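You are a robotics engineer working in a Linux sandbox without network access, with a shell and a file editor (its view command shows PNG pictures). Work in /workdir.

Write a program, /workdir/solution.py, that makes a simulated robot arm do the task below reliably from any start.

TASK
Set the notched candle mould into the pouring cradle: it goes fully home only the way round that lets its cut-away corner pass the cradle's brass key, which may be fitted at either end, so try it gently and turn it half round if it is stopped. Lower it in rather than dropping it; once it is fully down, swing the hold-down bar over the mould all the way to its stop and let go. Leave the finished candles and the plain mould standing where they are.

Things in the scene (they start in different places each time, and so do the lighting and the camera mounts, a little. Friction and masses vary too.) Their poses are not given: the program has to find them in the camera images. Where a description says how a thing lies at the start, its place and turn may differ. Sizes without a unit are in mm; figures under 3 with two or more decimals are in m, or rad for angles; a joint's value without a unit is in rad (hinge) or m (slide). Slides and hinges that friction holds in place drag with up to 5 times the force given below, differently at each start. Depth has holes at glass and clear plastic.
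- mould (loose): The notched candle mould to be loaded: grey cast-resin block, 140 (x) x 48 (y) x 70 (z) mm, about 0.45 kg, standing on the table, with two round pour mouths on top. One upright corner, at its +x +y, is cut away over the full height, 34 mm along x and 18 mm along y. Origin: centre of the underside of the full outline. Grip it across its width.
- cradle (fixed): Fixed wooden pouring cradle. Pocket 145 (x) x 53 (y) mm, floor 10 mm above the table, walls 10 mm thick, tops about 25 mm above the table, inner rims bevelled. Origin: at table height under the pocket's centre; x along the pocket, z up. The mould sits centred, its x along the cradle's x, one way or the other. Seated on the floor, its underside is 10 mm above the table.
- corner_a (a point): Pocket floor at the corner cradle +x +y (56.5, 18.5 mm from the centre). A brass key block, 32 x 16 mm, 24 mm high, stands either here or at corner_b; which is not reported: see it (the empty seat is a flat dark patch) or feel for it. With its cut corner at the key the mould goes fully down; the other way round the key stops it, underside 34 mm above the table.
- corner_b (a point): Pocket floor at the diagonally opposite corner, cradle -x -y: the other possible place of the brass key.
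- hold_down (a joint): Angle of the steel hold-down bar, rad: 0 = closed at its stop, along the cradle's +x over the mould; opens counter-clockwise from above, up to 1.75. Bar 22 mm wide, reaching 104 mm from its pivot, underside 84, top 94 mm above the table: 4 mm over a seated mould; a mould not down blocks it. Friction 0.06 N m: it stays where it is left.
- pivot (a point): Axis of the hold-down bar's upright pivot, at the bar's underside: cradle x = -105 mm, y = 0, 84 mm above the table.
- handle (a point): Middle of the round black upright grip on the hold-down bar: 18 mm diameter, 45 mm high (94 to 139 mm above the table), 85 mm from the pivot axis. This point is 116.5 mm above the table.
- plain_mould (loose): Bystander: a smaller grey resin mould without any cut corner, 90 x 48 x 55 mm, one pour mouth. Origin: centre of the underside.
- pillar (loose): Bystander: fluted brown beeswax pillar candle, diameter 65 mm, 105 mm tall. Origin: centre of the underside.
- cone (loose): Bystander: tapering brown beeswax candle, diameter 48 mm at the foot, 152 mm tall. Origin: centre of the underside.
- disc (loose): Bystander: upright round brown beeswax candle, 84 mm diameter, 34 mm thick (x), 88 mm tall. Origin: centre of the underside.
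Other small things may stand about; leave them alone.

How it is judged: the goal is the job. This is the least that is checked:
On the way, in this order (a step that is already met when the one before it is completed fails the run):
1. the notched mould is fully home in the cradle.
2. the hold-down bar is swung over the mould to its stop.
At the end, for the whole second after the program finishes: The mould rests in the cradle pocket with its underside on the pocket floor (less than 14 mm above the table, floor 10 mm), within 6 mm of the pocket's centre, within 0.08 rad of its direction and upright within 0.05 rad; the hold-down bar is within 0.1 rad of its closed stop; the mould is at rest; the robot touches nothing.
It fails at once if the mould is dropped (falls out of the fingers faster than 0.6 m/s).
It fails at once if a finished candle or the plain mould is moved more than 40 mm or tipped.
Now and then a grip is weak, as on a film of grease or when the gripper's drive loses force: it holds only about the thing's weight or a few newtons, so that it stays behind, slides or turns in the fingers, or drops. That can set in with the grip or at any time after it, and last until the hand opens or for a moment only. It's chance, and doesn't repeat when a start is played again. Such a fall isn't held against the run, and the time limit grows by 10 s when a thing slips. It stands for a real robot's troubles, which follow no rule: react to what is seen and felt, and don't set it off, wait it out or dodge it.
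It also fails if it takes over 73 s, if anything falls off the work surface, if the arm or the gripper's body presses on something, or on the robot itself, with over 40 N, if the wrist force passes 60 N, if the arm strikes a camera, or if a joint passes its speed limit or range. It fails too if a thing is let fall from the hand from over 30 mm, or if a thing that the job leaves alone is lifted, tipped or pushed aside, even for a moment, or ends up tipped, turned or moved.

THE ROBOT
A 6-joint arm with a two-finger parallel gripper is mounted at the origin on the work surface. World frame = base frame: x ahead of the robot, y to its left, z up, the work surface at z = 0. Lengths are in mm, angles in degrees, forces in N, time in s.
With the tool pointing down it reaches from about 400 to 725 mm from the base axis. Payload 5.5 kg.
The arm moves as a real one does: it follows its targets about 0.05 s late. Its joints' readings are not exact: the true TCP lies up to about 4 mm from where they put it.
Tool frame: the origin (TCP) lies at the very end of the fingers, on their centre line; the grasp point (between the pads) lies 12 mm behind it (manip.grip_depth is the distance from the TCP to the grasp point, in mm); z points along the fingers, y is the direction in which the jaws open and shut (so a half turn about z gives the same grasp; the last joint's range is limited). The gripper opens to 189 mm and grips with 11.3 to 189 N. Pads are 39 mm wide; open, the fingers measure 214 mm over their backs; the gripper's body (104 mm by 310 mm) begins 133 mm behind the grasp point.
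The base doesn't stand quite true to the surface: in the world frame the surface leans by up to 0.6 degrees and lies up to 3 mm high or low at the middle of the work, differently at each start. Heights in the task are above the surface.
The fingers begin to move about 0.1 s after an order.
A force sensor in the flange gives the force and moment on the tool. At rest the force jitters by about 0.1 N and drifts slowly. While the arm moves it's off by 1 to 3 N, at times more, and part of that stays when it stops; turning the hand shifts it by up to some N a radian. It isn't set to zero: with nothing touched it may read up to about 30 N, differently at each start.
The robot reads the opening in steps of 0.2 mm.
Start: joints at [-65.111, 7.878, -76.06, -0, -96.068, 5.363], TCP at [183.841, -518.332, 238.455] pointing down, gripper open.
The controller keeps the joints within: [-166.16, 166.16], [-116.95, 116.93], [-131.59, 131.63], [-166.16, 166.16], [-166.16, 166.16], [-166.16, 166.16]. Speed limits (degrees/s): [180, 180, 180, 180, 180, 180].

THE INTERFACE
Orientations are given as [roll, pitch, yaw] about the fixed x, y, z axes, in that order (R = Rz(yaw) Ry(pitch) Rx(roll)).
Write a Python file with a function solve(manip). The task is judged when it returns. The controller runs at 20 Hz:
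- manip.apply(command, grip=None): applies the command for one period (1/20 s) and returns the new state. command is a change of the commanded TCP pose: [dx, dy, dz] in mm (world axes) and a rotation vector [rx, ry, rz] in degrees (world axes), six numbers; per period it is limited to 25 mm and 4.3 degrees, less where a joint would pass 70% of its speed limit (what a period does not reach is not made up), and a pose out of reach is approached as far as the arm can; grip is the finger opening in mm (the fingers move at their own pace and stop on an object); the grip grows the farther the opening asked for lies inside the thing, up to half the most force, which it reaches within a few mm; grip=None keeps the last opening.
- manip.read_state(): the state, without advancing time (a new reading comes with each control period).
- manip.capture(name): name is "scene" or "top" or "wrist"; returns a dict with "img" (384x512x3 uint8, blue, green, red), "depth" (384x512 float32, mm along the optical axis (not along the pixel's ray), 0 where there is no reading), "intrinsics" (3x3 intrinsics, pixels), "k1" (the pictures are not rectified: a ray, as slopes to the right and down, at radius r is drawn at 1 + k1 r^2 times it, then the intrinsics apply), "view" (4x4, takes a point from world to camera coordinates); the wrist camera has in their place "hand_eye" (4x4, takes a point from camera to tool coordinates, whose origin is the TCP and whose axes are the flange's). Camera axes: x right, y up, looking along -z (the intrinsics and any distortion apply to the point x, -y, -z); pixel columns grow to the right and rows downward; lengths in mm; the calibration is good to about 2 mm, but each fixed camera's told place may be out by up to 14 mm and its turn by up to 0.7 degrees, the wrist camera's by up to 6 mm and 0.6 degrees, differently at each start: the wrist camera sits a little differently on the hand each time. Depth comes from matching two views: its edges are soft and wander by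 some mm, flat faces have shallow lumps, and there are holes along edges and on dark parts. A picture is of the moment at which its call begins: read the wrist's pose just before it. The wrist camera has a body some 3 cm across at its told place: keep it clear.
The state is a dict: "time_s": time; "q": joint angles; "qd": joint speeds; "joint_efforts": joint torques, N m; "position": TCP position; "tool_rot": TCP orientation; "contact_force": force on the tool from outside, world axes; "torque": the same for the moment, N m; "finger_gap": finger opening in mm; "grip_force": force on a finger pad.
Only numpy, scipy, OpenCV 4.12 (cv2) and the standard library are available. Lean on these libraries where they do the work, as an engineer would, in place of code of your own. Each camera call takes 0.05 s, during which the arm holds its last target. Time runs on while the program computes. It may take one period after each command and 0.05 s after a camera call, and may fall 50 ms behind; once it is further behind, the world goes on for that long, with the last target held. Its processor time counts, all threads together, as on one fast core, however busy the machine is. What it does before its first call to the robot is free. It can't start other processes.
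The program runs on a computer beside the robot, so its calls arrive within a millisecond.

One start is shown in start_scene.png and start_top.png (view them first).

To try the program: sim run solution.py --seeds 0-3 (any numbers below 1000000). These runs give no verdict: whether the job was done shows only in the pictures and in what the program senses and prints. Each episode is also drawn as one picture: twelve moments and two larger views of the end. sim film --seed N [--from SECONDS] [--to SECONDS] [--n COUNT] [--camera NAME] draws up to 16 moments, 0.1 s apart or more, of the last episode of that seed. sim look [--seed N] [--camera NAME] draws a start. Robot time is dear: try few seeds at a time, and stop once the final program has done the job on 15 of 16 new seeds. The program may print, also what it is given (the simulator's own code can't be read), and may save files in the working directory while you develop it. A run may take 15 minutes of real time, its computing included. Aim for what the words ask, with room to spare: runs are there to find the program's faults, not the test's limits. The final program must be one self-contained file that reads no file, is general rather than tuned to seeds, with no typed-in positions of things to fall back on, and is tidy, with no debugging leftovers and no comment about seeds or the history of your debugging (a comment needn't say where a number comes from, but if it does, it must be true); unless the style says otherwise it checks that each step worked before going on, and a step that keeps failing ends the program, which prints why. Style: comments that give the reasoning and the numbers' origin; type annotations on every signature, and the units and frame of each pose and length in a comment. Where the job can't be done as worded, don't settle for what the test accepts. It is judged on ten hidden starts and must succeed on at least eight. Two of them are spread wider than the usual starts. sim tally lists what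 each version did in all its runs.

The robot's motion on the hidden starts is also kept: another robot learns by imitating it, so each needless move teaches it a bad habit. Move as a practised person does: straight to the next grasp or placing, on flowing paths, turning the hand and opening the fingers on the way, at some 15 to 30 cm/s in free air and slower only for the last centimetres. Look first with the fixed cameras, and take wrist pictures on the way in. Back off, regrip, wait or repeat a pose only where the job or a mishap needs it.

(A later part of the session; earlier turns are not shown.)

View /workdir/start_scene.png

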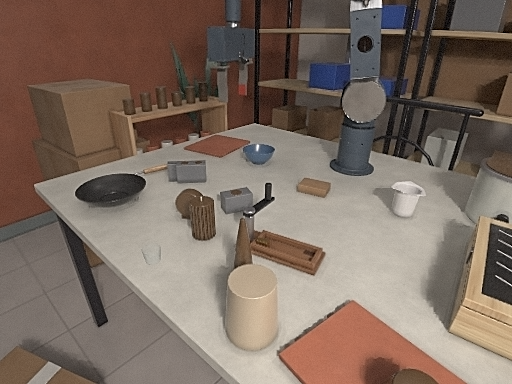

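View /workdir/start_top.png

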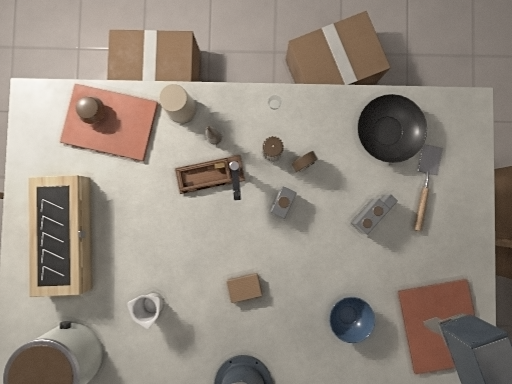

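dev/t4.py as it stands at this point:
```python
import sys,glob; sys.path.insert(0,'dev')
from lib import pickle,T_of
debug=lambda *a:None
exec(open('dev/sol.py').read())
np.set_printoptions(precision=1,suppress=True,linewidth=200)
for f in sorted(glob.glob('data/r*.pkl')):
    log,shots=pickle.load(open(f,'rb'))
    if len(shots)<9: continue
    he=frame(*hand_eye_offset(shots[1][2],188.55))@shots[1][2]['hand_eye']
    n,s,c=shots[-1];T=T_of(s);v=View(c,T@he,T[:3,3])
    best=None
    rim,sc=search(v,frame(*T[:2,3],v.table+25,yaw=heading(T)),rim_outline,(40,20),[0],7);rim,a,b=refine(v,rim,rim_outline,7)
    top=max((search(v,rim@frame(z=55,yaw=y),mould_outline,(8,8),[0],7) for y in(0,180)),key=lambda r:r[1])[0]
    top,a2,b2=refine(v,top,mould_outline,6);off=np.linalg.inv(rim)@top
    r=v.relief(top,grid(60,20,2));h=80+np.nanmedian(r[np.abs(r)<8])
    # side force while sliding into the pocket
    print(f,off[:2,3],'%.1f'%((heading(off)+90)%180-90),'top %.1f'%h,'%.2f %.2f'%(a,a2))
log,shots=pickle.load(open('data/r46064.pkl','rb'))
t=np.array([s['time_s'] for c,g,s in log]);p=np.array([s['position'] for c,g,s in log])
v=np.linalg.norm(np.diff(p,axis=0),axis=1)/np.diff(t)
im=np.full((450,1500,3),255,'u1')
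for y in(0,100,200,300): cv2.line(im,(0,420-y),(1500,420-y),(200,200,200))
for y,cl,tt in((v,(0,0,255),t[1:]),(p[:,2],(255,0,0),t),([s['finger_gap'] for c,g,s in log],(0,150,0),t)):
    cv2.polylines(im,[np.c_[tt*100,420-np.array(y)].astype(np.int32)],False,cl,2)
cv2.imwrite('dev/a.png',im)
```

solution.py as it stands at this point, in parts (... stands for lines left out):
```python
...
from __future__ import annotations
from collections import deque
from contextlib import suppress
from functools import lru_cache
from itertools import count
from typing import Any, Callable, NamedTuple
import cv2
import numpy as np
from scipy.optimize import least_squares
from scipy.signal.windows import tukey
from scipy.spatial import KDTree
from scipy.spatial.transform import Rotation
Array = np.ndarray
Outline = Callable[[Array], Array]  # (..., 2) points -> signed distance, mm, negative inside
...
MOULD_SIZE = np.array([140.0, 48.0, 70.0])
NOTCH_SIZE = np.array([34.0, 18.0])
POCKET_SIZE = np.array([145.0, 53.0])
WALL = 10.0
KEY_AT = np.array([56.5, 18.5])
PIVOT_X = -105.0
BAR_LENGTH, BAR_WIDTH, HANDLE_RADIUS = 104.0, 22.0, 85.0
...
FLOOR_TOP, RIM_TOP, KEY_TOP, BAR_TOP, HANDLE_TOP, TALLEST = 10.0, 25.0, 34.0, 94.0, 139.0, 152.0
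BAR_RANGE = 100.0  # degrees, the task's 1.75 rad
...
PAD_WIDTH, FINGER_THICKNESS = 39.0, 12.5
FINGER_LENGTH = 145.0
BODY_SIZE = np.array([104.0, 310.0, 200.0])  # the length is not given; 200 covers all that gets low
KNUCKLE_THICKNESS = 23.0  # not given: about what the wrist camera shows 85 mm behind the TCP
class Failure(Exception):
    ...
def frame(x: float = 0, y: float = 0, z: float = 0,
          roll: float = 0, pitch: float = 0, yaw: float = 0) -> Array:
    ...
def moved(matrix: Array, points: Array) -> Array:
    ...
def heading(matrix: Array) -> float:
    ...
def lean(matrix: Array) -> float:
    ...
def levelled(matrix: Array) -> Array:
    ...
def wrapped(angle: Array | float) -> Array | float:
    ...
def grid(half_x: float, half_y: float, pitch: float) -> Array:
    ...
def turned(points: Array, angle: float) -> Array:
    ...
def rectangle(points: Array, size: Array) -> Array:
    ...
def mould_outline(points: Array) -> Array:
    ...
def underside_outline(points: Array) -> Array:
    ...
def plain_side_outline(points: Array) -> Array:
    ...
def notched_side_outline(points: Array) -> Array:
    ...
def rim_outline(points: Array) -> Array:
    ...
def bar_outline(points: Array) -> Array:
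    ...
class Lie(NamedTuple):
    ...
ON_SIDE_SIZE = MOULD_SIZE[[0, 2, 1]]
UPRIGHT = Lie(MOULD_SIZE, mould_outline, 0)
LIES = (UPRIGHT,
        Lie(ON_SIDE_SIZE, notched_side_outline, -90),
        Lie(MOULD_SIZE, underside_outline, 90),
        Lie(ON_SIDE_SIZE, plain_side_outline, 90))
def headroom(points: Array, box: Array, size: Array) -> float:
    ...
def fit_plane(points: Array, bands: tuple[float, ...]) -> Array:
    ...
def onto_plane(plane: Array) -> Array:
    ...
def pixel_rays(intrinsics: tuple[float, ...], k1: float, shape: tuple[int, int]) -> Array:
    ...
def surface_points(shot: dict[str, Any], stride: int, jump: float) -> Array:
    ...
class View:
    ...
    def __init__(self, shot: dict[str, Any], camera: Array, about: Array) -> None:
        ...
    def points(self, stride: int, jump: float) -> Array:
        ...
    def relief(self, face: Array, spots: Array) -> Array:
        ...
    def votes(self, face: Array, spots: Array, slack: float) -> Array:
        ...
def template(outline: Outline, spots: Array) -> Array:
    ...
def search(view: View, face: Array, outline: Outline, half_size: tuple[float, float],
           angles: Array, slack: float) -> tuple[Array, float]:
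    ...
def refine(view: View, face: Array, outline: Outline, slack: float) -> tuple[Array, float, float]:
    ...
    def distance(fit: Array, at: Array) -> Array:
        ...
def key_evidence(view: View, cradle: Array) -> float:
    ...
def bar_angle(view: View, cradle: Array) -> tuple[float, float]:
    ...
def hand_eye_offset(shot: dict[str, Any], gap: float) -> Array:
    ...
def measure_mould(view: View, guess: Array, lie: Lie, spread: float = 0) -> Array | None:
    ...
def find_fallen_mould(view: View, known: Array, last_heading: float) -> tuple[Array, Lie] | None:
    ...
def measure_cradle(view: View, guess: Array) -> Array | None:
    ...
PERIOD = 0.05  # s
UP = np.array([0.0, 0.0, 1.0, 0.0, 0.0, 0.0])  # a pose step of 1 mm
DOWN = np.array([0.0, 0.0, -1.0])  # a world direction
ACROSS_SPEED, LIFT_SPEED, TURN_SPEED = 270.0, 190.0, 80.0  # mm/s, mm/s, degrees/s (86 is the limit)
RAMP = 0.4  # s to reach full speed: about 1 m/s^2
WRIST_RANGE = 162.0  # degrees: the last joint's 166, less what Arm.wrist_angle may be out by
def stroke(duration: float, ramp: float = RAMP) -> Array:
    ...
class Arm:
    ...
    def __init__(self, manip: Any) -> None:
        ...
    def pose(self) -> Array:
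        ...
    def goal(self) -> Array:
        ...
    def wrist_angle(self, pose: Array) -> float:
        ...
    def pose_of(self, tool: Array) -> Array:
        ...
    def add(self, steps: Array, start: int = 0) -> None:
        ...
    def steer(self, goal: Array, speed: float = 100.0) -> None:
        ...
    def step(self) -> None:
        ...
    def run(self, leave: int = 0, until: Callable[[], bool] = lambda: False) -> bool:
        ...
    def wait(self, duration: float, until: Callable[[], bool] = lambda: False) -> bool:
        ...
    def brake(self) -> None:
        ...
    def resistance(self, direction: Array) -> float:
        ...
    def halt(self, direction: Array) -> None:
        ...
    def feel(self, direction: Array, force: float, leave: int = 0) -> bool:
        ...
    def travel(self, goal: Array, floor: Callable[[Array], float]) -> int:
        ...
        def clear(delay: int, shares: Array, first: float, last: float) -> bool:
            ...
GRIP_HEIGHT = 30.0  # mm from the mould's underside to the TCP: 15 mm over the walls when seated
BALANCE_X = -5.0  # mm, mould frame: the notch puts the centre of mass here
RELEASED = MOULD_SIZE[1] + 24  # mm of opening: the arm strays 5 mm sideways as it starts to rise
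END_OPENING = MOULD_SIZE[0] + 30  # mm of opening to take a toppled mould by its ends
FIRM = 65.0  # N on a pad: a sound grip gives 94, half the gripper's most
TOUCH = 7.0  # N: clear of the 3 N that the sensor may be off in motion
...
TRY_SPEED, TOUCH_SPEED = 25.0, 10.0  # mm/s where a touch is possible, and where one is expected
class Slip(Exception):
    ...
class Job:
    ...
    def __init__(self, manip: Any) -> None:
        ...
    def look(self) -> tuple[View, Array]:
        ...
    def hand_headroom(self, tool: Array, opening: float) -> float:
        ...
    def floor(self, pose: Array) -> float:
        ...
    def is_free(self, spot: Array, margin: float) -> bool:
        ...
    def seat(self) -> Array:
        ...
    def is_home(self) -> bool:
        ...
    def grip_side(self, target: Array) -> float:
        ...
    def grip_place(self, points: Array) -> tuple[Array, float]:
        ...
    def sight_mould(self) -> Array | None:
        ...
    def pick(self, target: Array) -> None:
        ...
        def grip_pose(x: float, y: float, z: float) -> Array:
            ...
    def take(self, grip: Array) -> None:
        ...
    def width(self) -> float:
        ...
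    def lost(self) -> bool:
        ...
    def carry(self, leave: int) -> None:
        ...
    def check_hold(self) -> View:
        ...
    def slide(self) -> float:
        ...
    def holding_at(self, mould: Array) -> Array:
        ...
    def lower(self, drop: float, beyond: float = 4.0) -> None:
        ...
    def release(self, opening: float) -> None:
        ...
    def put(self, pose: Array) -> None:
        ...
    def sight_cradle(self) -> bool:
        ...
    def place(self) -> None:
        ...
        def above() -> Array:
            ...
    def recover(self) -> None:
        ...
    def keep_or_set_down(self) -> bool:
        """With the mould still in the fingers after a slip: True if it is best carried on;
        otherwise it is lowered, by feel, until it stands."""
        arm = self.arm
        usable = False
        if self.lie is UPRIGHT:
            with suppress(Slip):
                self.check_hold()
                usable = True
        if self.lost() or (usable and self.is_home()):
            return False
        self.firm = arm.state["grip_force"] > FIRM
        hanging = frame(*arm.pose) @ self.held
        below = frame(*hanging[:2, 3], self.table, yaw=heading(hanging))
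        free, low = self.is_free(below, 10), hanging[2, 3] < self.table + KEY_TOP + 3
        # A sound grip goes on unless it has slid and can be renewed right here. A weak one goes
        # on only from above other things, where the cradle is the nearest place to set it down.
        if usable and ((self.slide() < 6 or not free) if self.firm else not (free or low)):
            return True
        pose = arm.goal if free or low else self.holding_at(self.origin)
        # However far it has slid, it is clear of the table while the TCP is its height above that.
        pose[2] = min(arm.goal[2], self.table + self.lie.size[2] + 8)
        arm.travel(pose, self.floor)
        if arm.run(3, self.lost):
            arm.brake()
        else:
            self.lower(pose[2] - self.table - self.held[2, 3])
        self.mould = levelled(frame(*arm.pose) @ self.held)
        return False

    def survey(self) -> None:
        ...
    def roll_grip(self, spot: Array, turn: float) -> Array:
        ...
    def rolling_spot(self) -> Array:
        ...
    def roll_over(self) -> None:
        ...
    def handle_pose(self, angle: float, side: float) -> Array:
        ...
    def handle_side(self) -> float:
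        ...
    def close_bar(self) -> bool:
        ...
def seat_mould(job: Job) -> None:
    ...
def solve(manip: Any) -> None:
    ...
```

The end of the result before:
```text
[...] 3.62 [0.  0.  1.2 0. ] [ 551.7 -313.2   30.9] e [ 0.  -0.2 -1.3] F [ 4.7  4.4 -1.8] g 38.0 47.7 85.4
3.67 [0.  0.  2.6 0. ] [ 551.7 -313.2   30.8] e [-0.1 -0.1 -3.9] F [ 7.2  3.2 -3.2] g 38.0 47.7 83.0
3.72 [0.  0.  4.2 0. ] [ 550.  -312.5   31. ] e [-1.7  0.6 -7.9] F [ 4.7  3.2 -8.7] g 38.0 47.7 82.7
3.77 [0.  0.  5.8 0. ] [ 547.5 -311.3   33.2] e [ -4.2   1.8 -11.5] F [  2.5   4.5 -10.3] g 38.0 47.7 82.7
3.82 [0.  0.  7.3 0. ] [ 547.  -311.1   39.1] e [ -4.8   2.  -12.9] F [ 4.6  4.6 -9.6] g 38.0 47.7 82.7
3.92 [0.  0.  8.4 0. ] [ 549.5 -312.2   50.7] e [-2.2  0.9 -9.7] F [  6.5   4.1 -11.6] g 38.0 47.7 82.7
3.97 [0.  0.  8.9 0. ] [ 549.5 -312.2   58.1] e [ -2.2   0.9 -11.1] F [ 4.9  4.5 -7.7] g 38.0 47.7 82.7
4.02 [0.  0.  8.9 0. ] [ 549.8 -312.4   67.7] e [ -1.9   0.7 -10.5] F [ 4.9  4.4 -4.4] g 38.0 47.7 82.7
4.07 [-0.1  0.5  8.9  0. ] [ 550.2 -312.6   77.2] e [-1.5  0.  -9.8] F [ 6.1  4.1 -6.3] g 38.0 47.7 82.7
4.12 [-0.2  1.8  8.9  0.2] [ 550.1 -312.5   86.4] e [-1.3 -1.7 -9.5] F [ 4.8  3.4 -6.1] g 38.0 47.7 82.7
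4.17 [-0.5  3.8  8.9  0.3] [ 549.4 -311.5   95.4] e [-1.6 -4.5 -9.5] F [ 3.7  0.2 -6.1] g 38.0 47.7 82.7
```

```bash
cd /workdir; python3 - <<'E'
s=open('dev/sol.py').read()
a='''        if self.lost() or (usable and self.is_home()):
            return False
'''
assert a in s
s=s.replace(a,'''        if self.lost() or (usable and (self.is_home() or self.mould[2, 3] < self.table + 2)):
            return False  # it is gone, or stands already
''')
open('dev/sol.py','w').write(s)
open('solution.py','w').write(''.join(l for l in s.splitlines(True) if '#DBG' not in l))
E
grep -n -i -E "debug|seed" solution.py; awk 'length>110{print FNR": "length}' solution.py; sim run solution.py --seeds 1000-1007 | grep -v drawn
cat > dev/ends.py <<'E'
import cv2,glob,os,sys,numpy as np
S=range(int(sys.argv[1]),int(sys.argv[2])+1)
im=[]
for s in S:
    x=cv2.resize(cv2.imread(sorted(glob.glob(f'pics/film_*_{s}.png'),key=os.path.getmtime)[-1])[675:],None,fx=.8,fy=.8);cv2.putText(x,str(s),(200,25),0,.8,(0,0,255),2);im.append(x)
cv2.imwrite('dev/b.png',np.vstack([np.hstack(im[i:i+2]) for i in range(0,len(im),2)]))
E
python3 dev/ends.py 1000 1007
```

View /workdir/dev/b.png

```text
542: 111
744: 112
seed 1000: ran (16.13 s, 0.13 s of it while the program computed)
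  peaks (forces smoothed over 0.04 s; joint_speed as a share of its limit): {'wrist_N': 13.54, 'joint_speed': 0.46}
seed 1001: ran (15.89 s, 0.14 s of it while the program computed)
  peaks (forces smoothed over 0.04 s; joint_speed as a share of its limit): {'wrist_N': 15.11, 'joint_speed': 0.47}
seed 1002: ran (15.33 s, 0.08 s of it while the program computed)
  peaks (forces smoothed over 0.04 s; joint_speed as a share of its limit): {'wrist_N': 12.51, 'joint_speed': 0.47}
seed 1003: ran (16.24 s, 0.14 s of it while the program computed)
  peaks (forces smoothed over 0.04 s; joint_speed as a share of its limit): {'wrist_N': 11.98, 'joint_speed': 0.47}
seed 1004: ran (16.12 s, 0.12 s of it while the program computed)
  peaks (forces smoothed over 0.04 s; joint_speed as a share of its limit): {'wrist_N': 11.57, 'joint_speed': 0.44}
seed 1005: ran (15.26 s, 0.11 s of it while the program computed)
  peaks (forces smoothed over 0.04 s; joint_speed as a share of its limit): {'wrist_N': 12.48, 'joint_speed': 0.47}
seed 1006: ran (16.17 s, 0.12 s of it while the program computed)
  peaks (forces smoothed over 0.04 s; joint_speed as a share of its limit): {'wrist_N': 13.63, 'joint_speed': 0.55}
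seed 1007: ran (15.9 s, 0.15 s of it while the program computed)
  peaks (forces smoothed over 0.04 s; joint_speed as a share of its limit): {'wrist_N': 14.07, 'joint_speed': 0.43}
8 run
```

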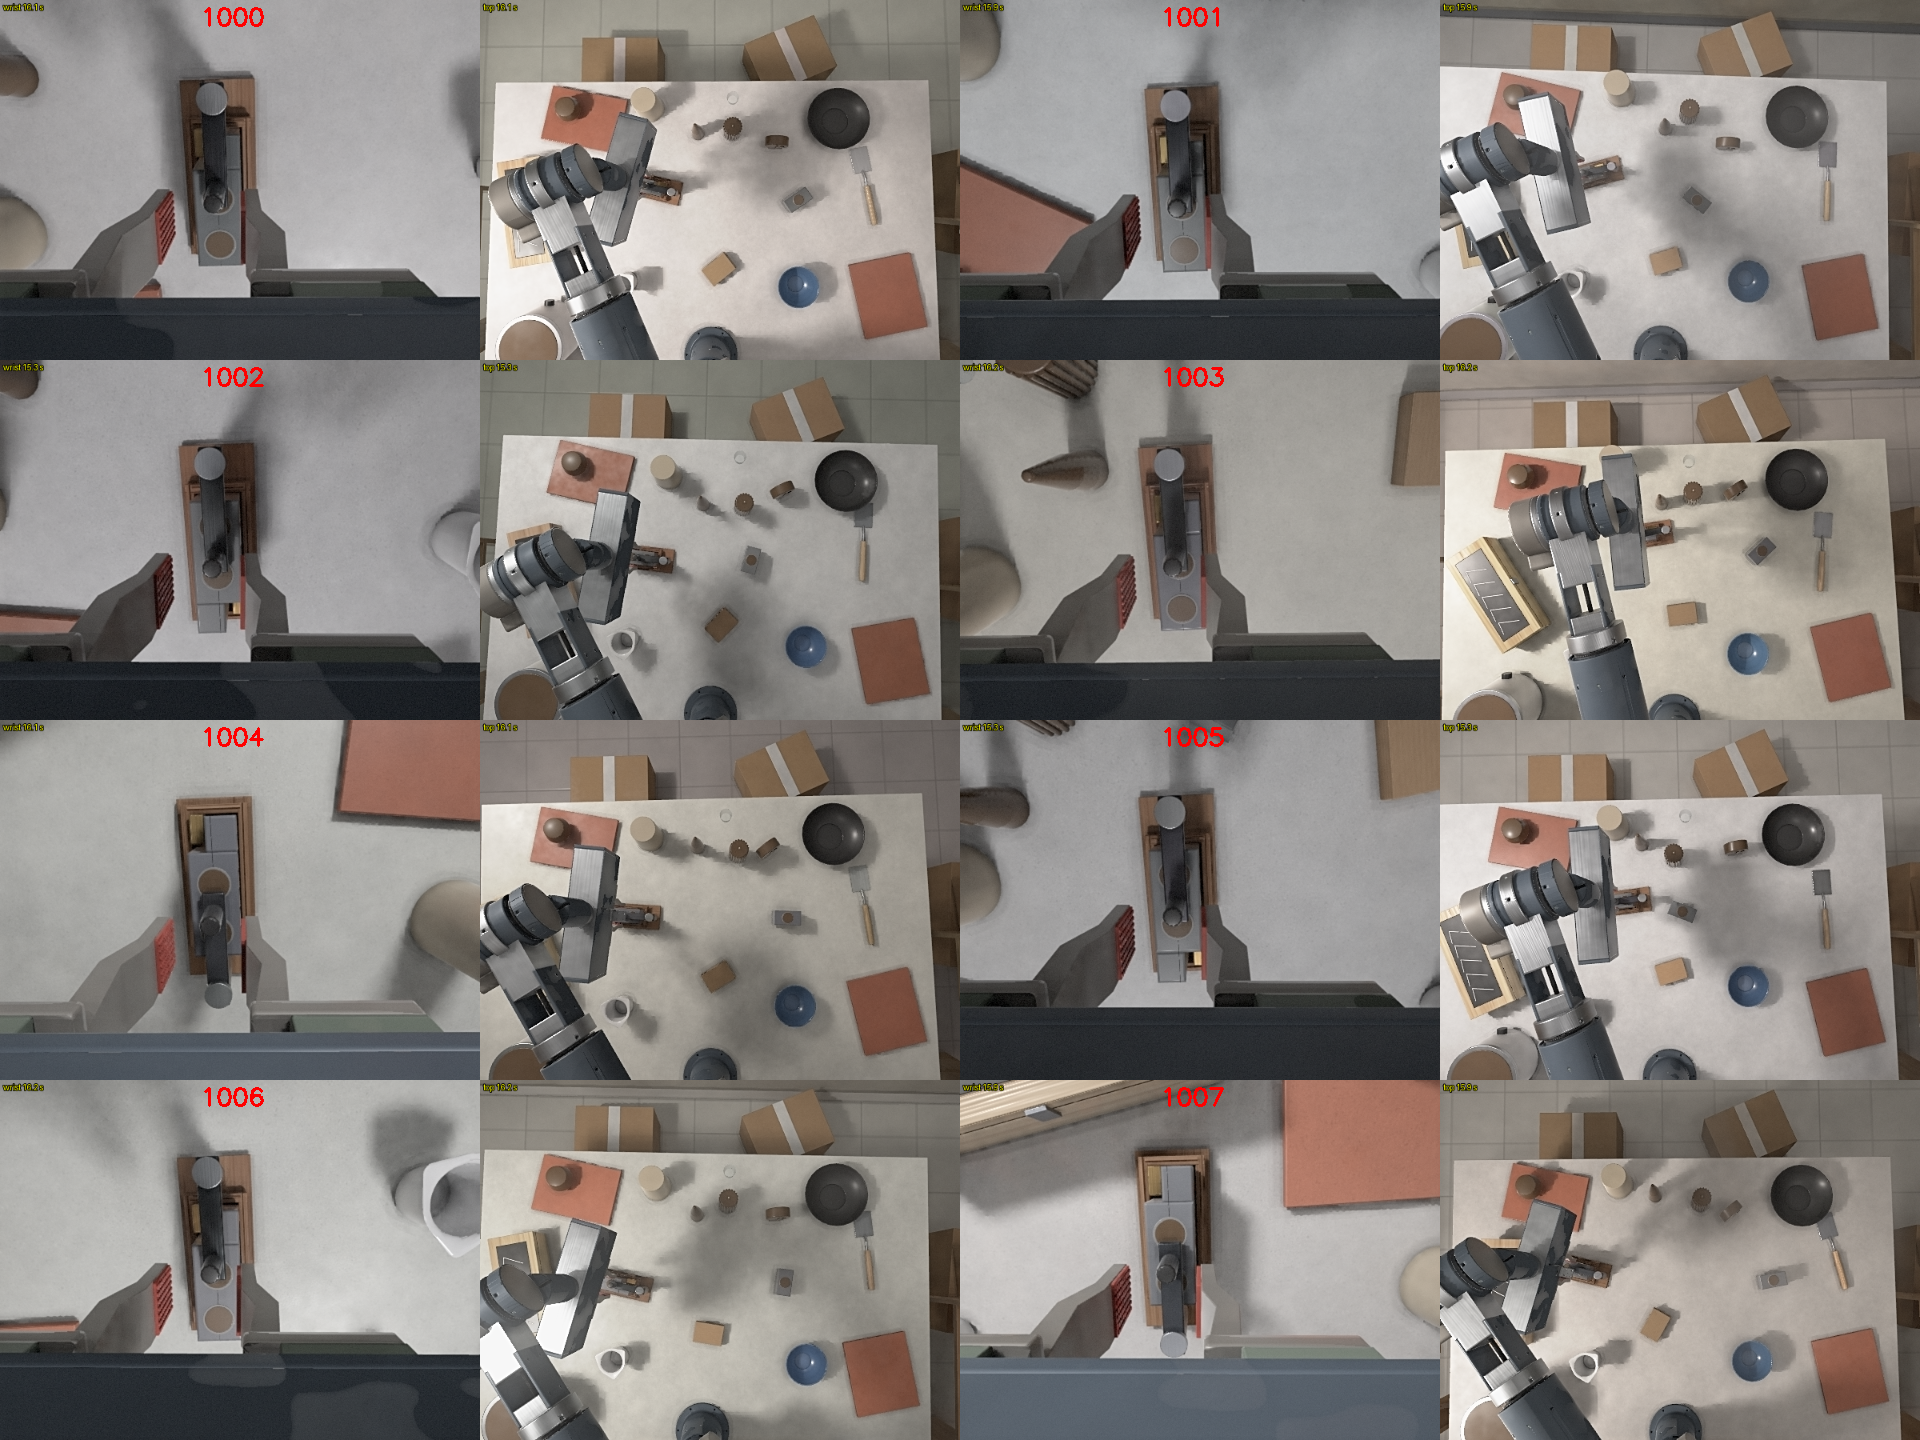

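```bash
cd /workdir; sim run solution.py --seeds 1008-1015 | grep -v drawn; python3 dev/ends.py 1008 1015
cat > dev/diff.py <<'E'
import subprocess,cv2,numpy as np,re
out=[]
for s in range(1000,1016):
    f=re.search(r'/workdir\S+png',subprocess.run(f'sim film --seed {s} --n 2 --camera top'.split(),capture_output=True,text=True).stdout).group()
    im=cv2.imread(f);w=im.shape[1]//2
    if s==1000: print(im.shape)
    a,b=im[:,:w],im[:,w:2*w]
    ga,gb=(cv2.cvtColor(x,cv2.COLOR_BGR2GRAY) for x in(a,b))
    h=a.shape[0]
    out.append(cv2.resize(np.dstack([gb,gb,ga])[int(h*.18):int(h*.82),int(w*.25):int(w*.9)],(480,355)))
cv2.imwrite('dev/a.png',np.vstack([np.hstack(out[i:i+4]) for i in range(0,16,4)]))
E
python3 dev/diff.py
```

View /workdir/dev/b.png

View /workdir/dev/a.png

```text
seed 1008: ran (15.23 s, 0.08 s of it while the program computed)
  peaks (forces smoothed over 0.04 s; joint_speed as a share of its limit): {'wrist_N': 11.96, 'joint_speed': 0.49}
seed 1009: ran (15.33 s, 0.13 s of it while the program computed)
  peaks (forces smoothed over 0.04 s; joint_speed as a share of its limit): {'wrist_N': 10.6, 'joint_speed': 0.46}
seed 1010: ran (15.18 s, 0.08 s of it while the program computed)
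  peaks (forces smoothed over 0.04 s; joint_speed as a share of its limit): {'wrist_N': 16.7, 'joint_speed': 0.5}
seed 1011: ran (16.7 s, 0.15 s of it while the program computed)
  peaks (forces smoothed over 0.04 s; joint_speed as a share of its limit): {'wrist_N': 10.42, 'joint_speed': 0.53}
  printed:
    the grip went weak
seed 1012: ran (16.75 s, 0.2 s of it while the program computed)
  peaks (forces smoothed over 0.04 s; joint_speed as a share of its limit): {'wrist_N': 14.0, 'joint_speed': 0.47}
seed 1013: ran (14.91 s, 0.11 s of it while the program computed)
  peaks (forces smoothed over 0.04 s; joint_speed as a share of its limit): {'wrist_N': 12.17, 'joint_speed': 0.48}
seed 1014: ran (14.81 s, 0.06 s of it while the program computed)
  peaks (forces smoothed over 0.04 s; joint_speed as a share of its limit): {'wrist_N': 12.08, 'joint_speed': 0.53}
seed 1015: ran (16.04 s, 0.14 s of it while the program computed)
  peaks (forces smoothed over 0.04 s; joint_speed as a share of its limit): {'wrist_N': 16.33, 'joint_speed': 0.48}
8 run
(450, 1200, 3)
```

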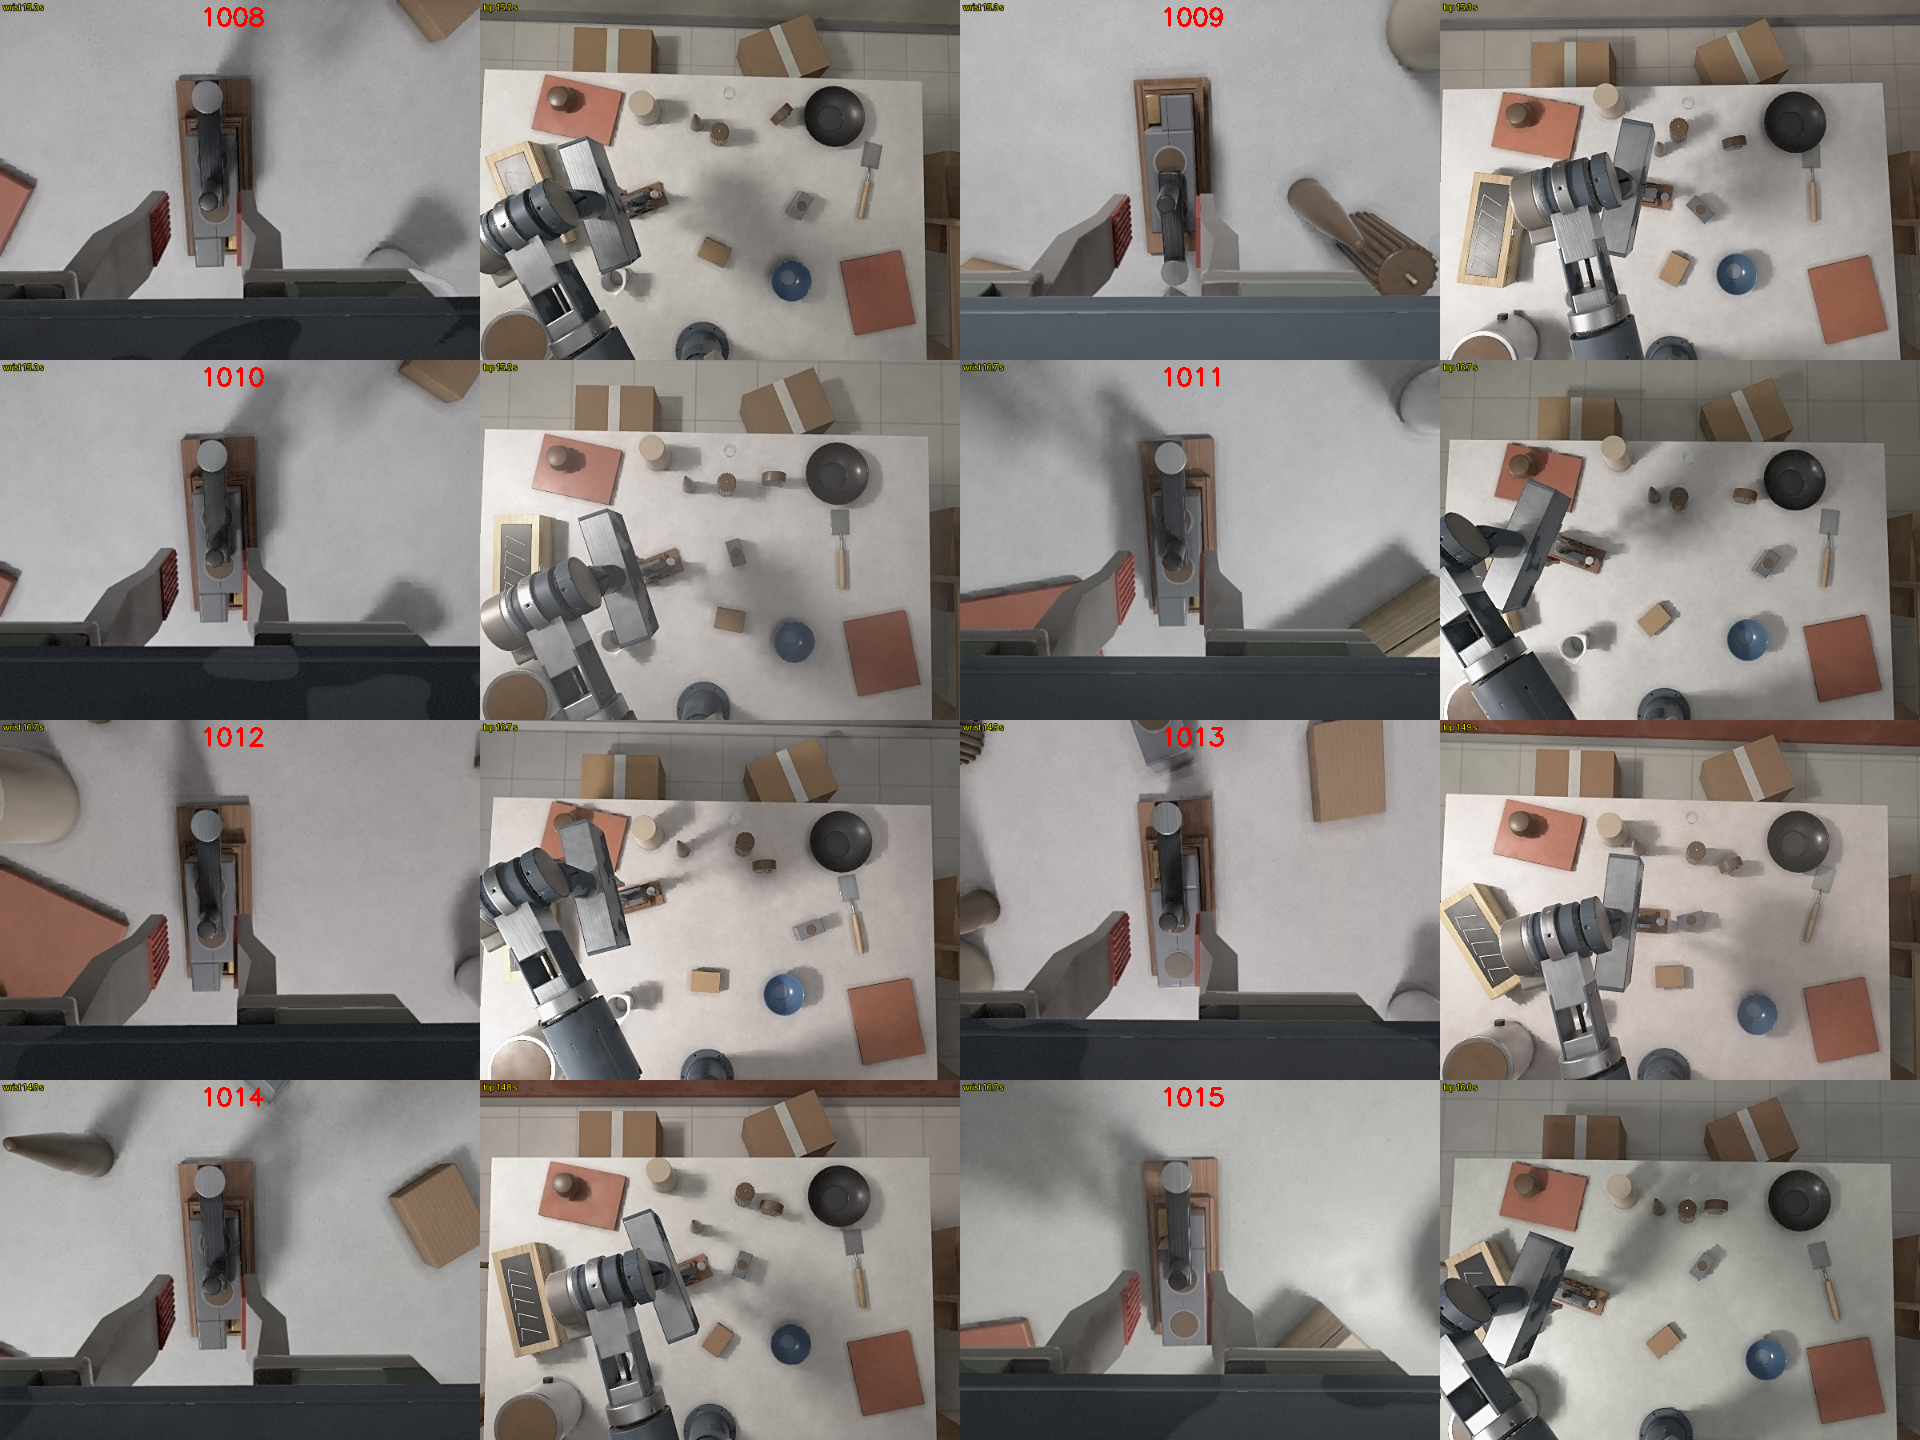

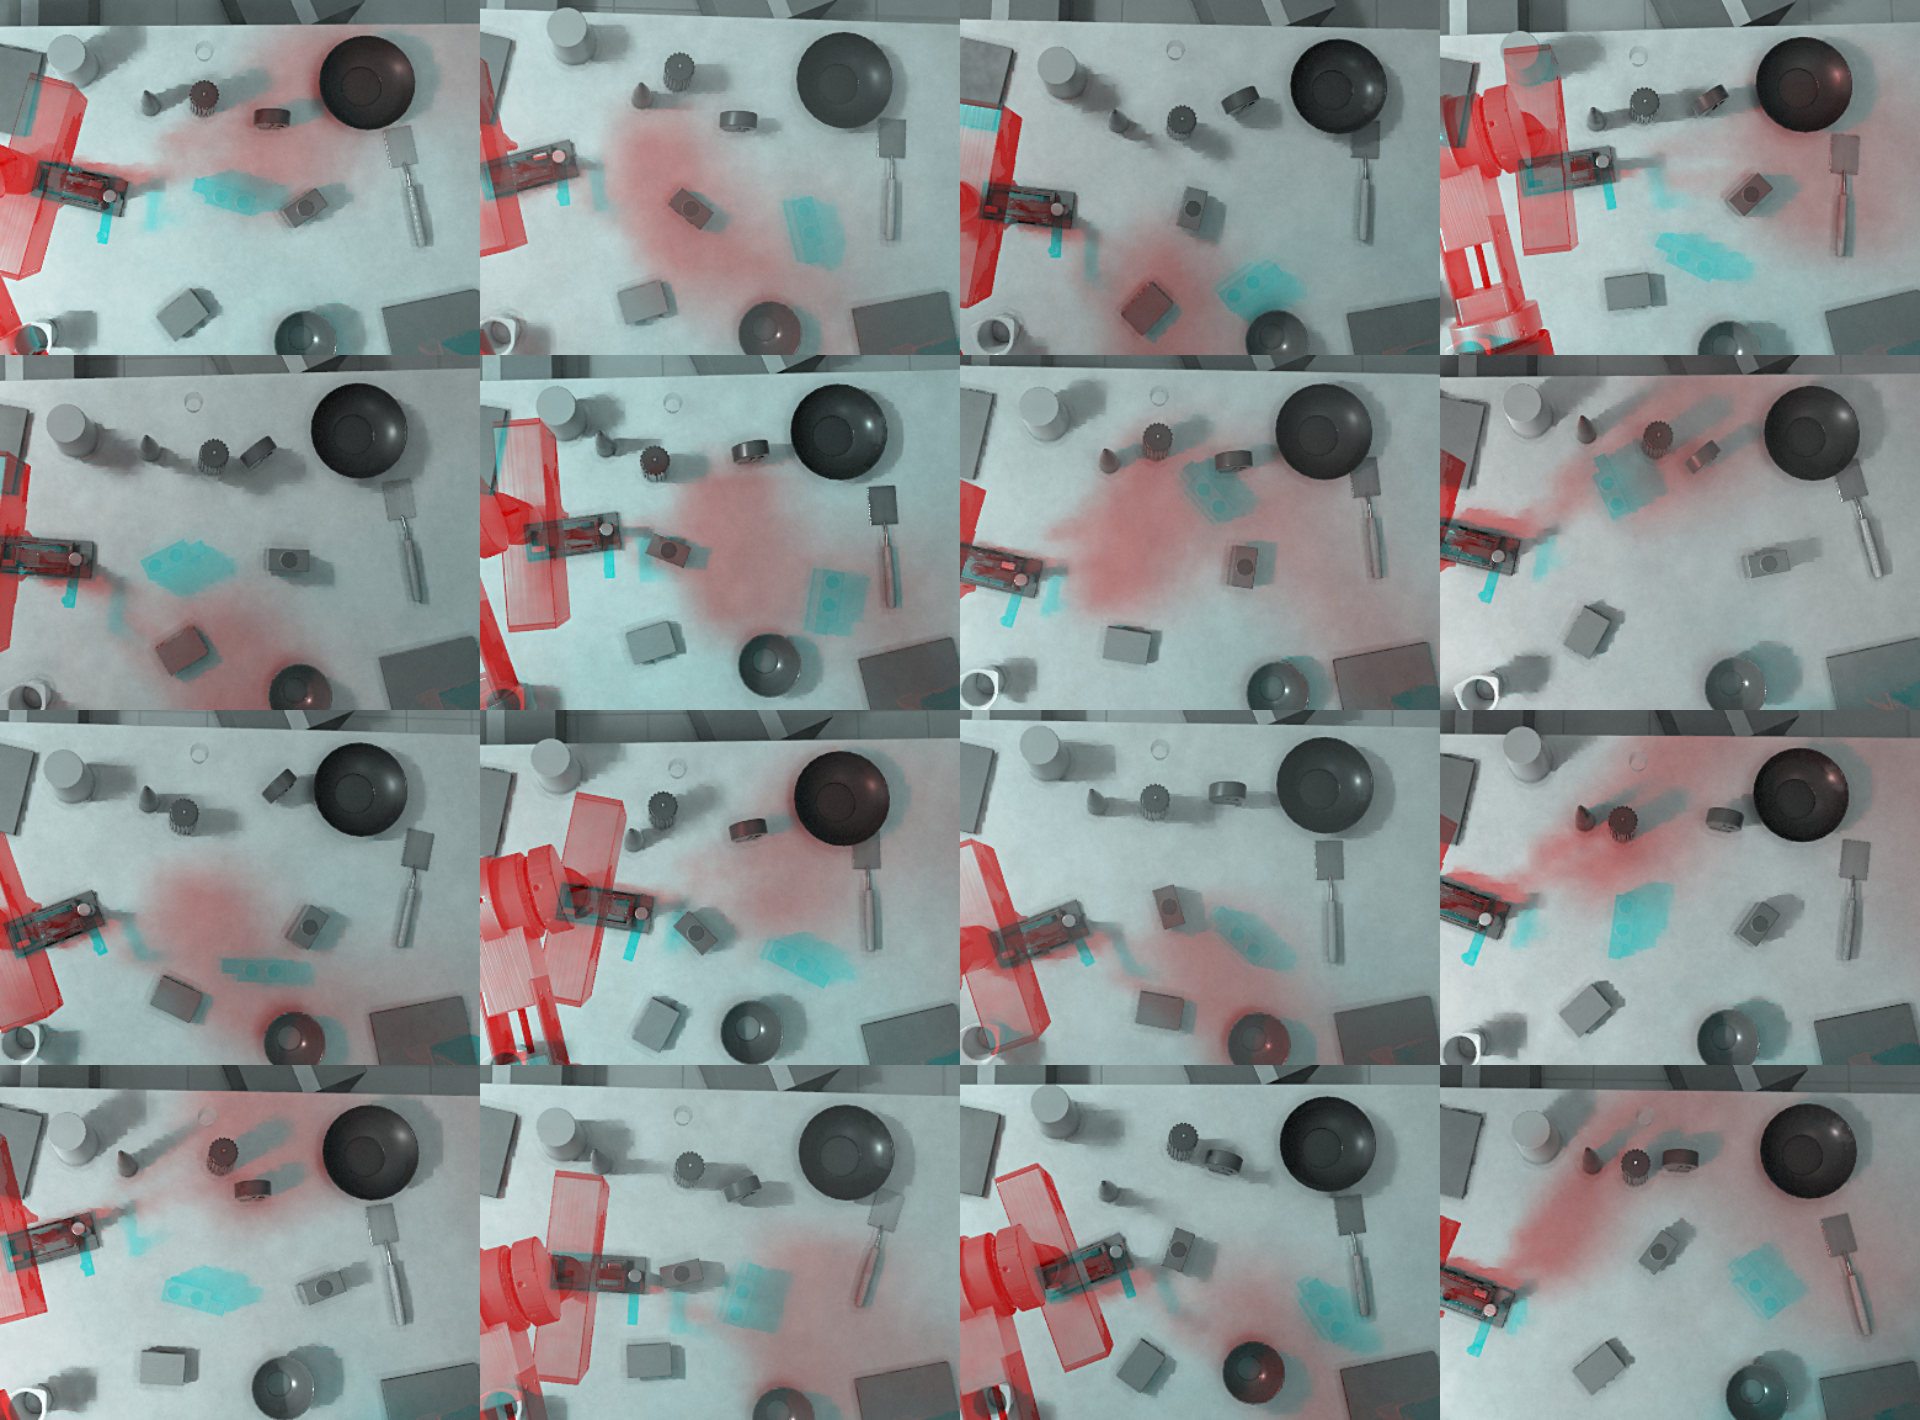

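```bash
cd /workdir; python3 - <<'E'
import ast,re
src=open('solution.py').read();t=ast.parse(src)
for n in ast.walk(t):
    if isinstance(n,ast.FunctionDef):
        if n.returns is None or any(a.annotation is None and a.arg!='self' for a in n.args.args): print('unannotated',n.name)
names=[n.name for n in ast.walk(t) if isinstance(n,(ast.FunctionDef,ast.ClassDef))]+[x.id for n in t.body if isinstance(n,ast.Assign) for x in ast.walk(n.targets[0]) if isinstance(x,ast.Name)]
print('unused',[n for n in names if len(re.findall(r'\b'+n+r'\b',src))<2], 'lines',src.count('\n'),'open(' in src)
E
sim tally | tail -30
```

```text
unused ['solve'] lines 1091 False
versions 1-1: 12 runs
version 2, dev/ex.py: 1 runs, on seeds 0; peak wrist force 7 N, highest fall 0 mm, largest shift of a thing to be left alone 0 mm
version 3, dev/run.py: 1 runs, on seeds 0; peak wrist force 27 N, highest fall 0 mm, largest shift of a thing to be left alone 0 mm
version 4, dev/run.py: 3 runs, on seeds 3,5,8; peak wrist force 14 N, highest fall 0 mm, largest shift of a thing to be left alone 0 mm
version 5, dev/run.py: 6 runs, on seeds 1-2,4,6-7,9; peak wrist force 16 N, highest fall 0 mm, largest shift of a thing to be left alone 0 mm
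version 6, dev/run.py: 6 runs, on seeds 10-15; peak wrist force 62 N, highest fall 100 mm, largest shift of a thing to be left alone 102 mm
version 7, dev/run.py: 2 runs, on seeds 10,13; peak wrist force 29 N, highest fall 77 mm, largest shift of a thing to be left alone 25 mm
version 8, dev/run.py: 4 runs, on seeds 16-19; peak wrist force 30 N, highest fall 0 mm, largest shift of a thing to be left alone 0 mm
version 9, dev/run.py: 4 runs, on seeds 20-23; peak wrist force 12 N, highest fall 0 mm, largest shift of a thing to be left alone 0 mm
version 10, dev/run.py: 4 runs, on seeds 11-12,14-15; peak wrist force 62 N, highest fall 99 mm, largest shift of a thing to be left alone 4 mm
version 11, dev/run.py: 2 runs, on seeds 11,14; peak wrist force 19 N, highest fall 39 mm, largest shift of a thing to be left alone 0 mm
version 12, dev/run.py: 2 runs, on seeds 14-15; peak wrist force 16 N, highest fall 36 mm, largest shift of a thing to be left alone 0 mm
version 13, solution.py as it stands: 16 runs, on seeds 1000-1015; peak wrist force 17 N, highest fall 0 mm, largest shift of a thing to be left alone 0 mm
```

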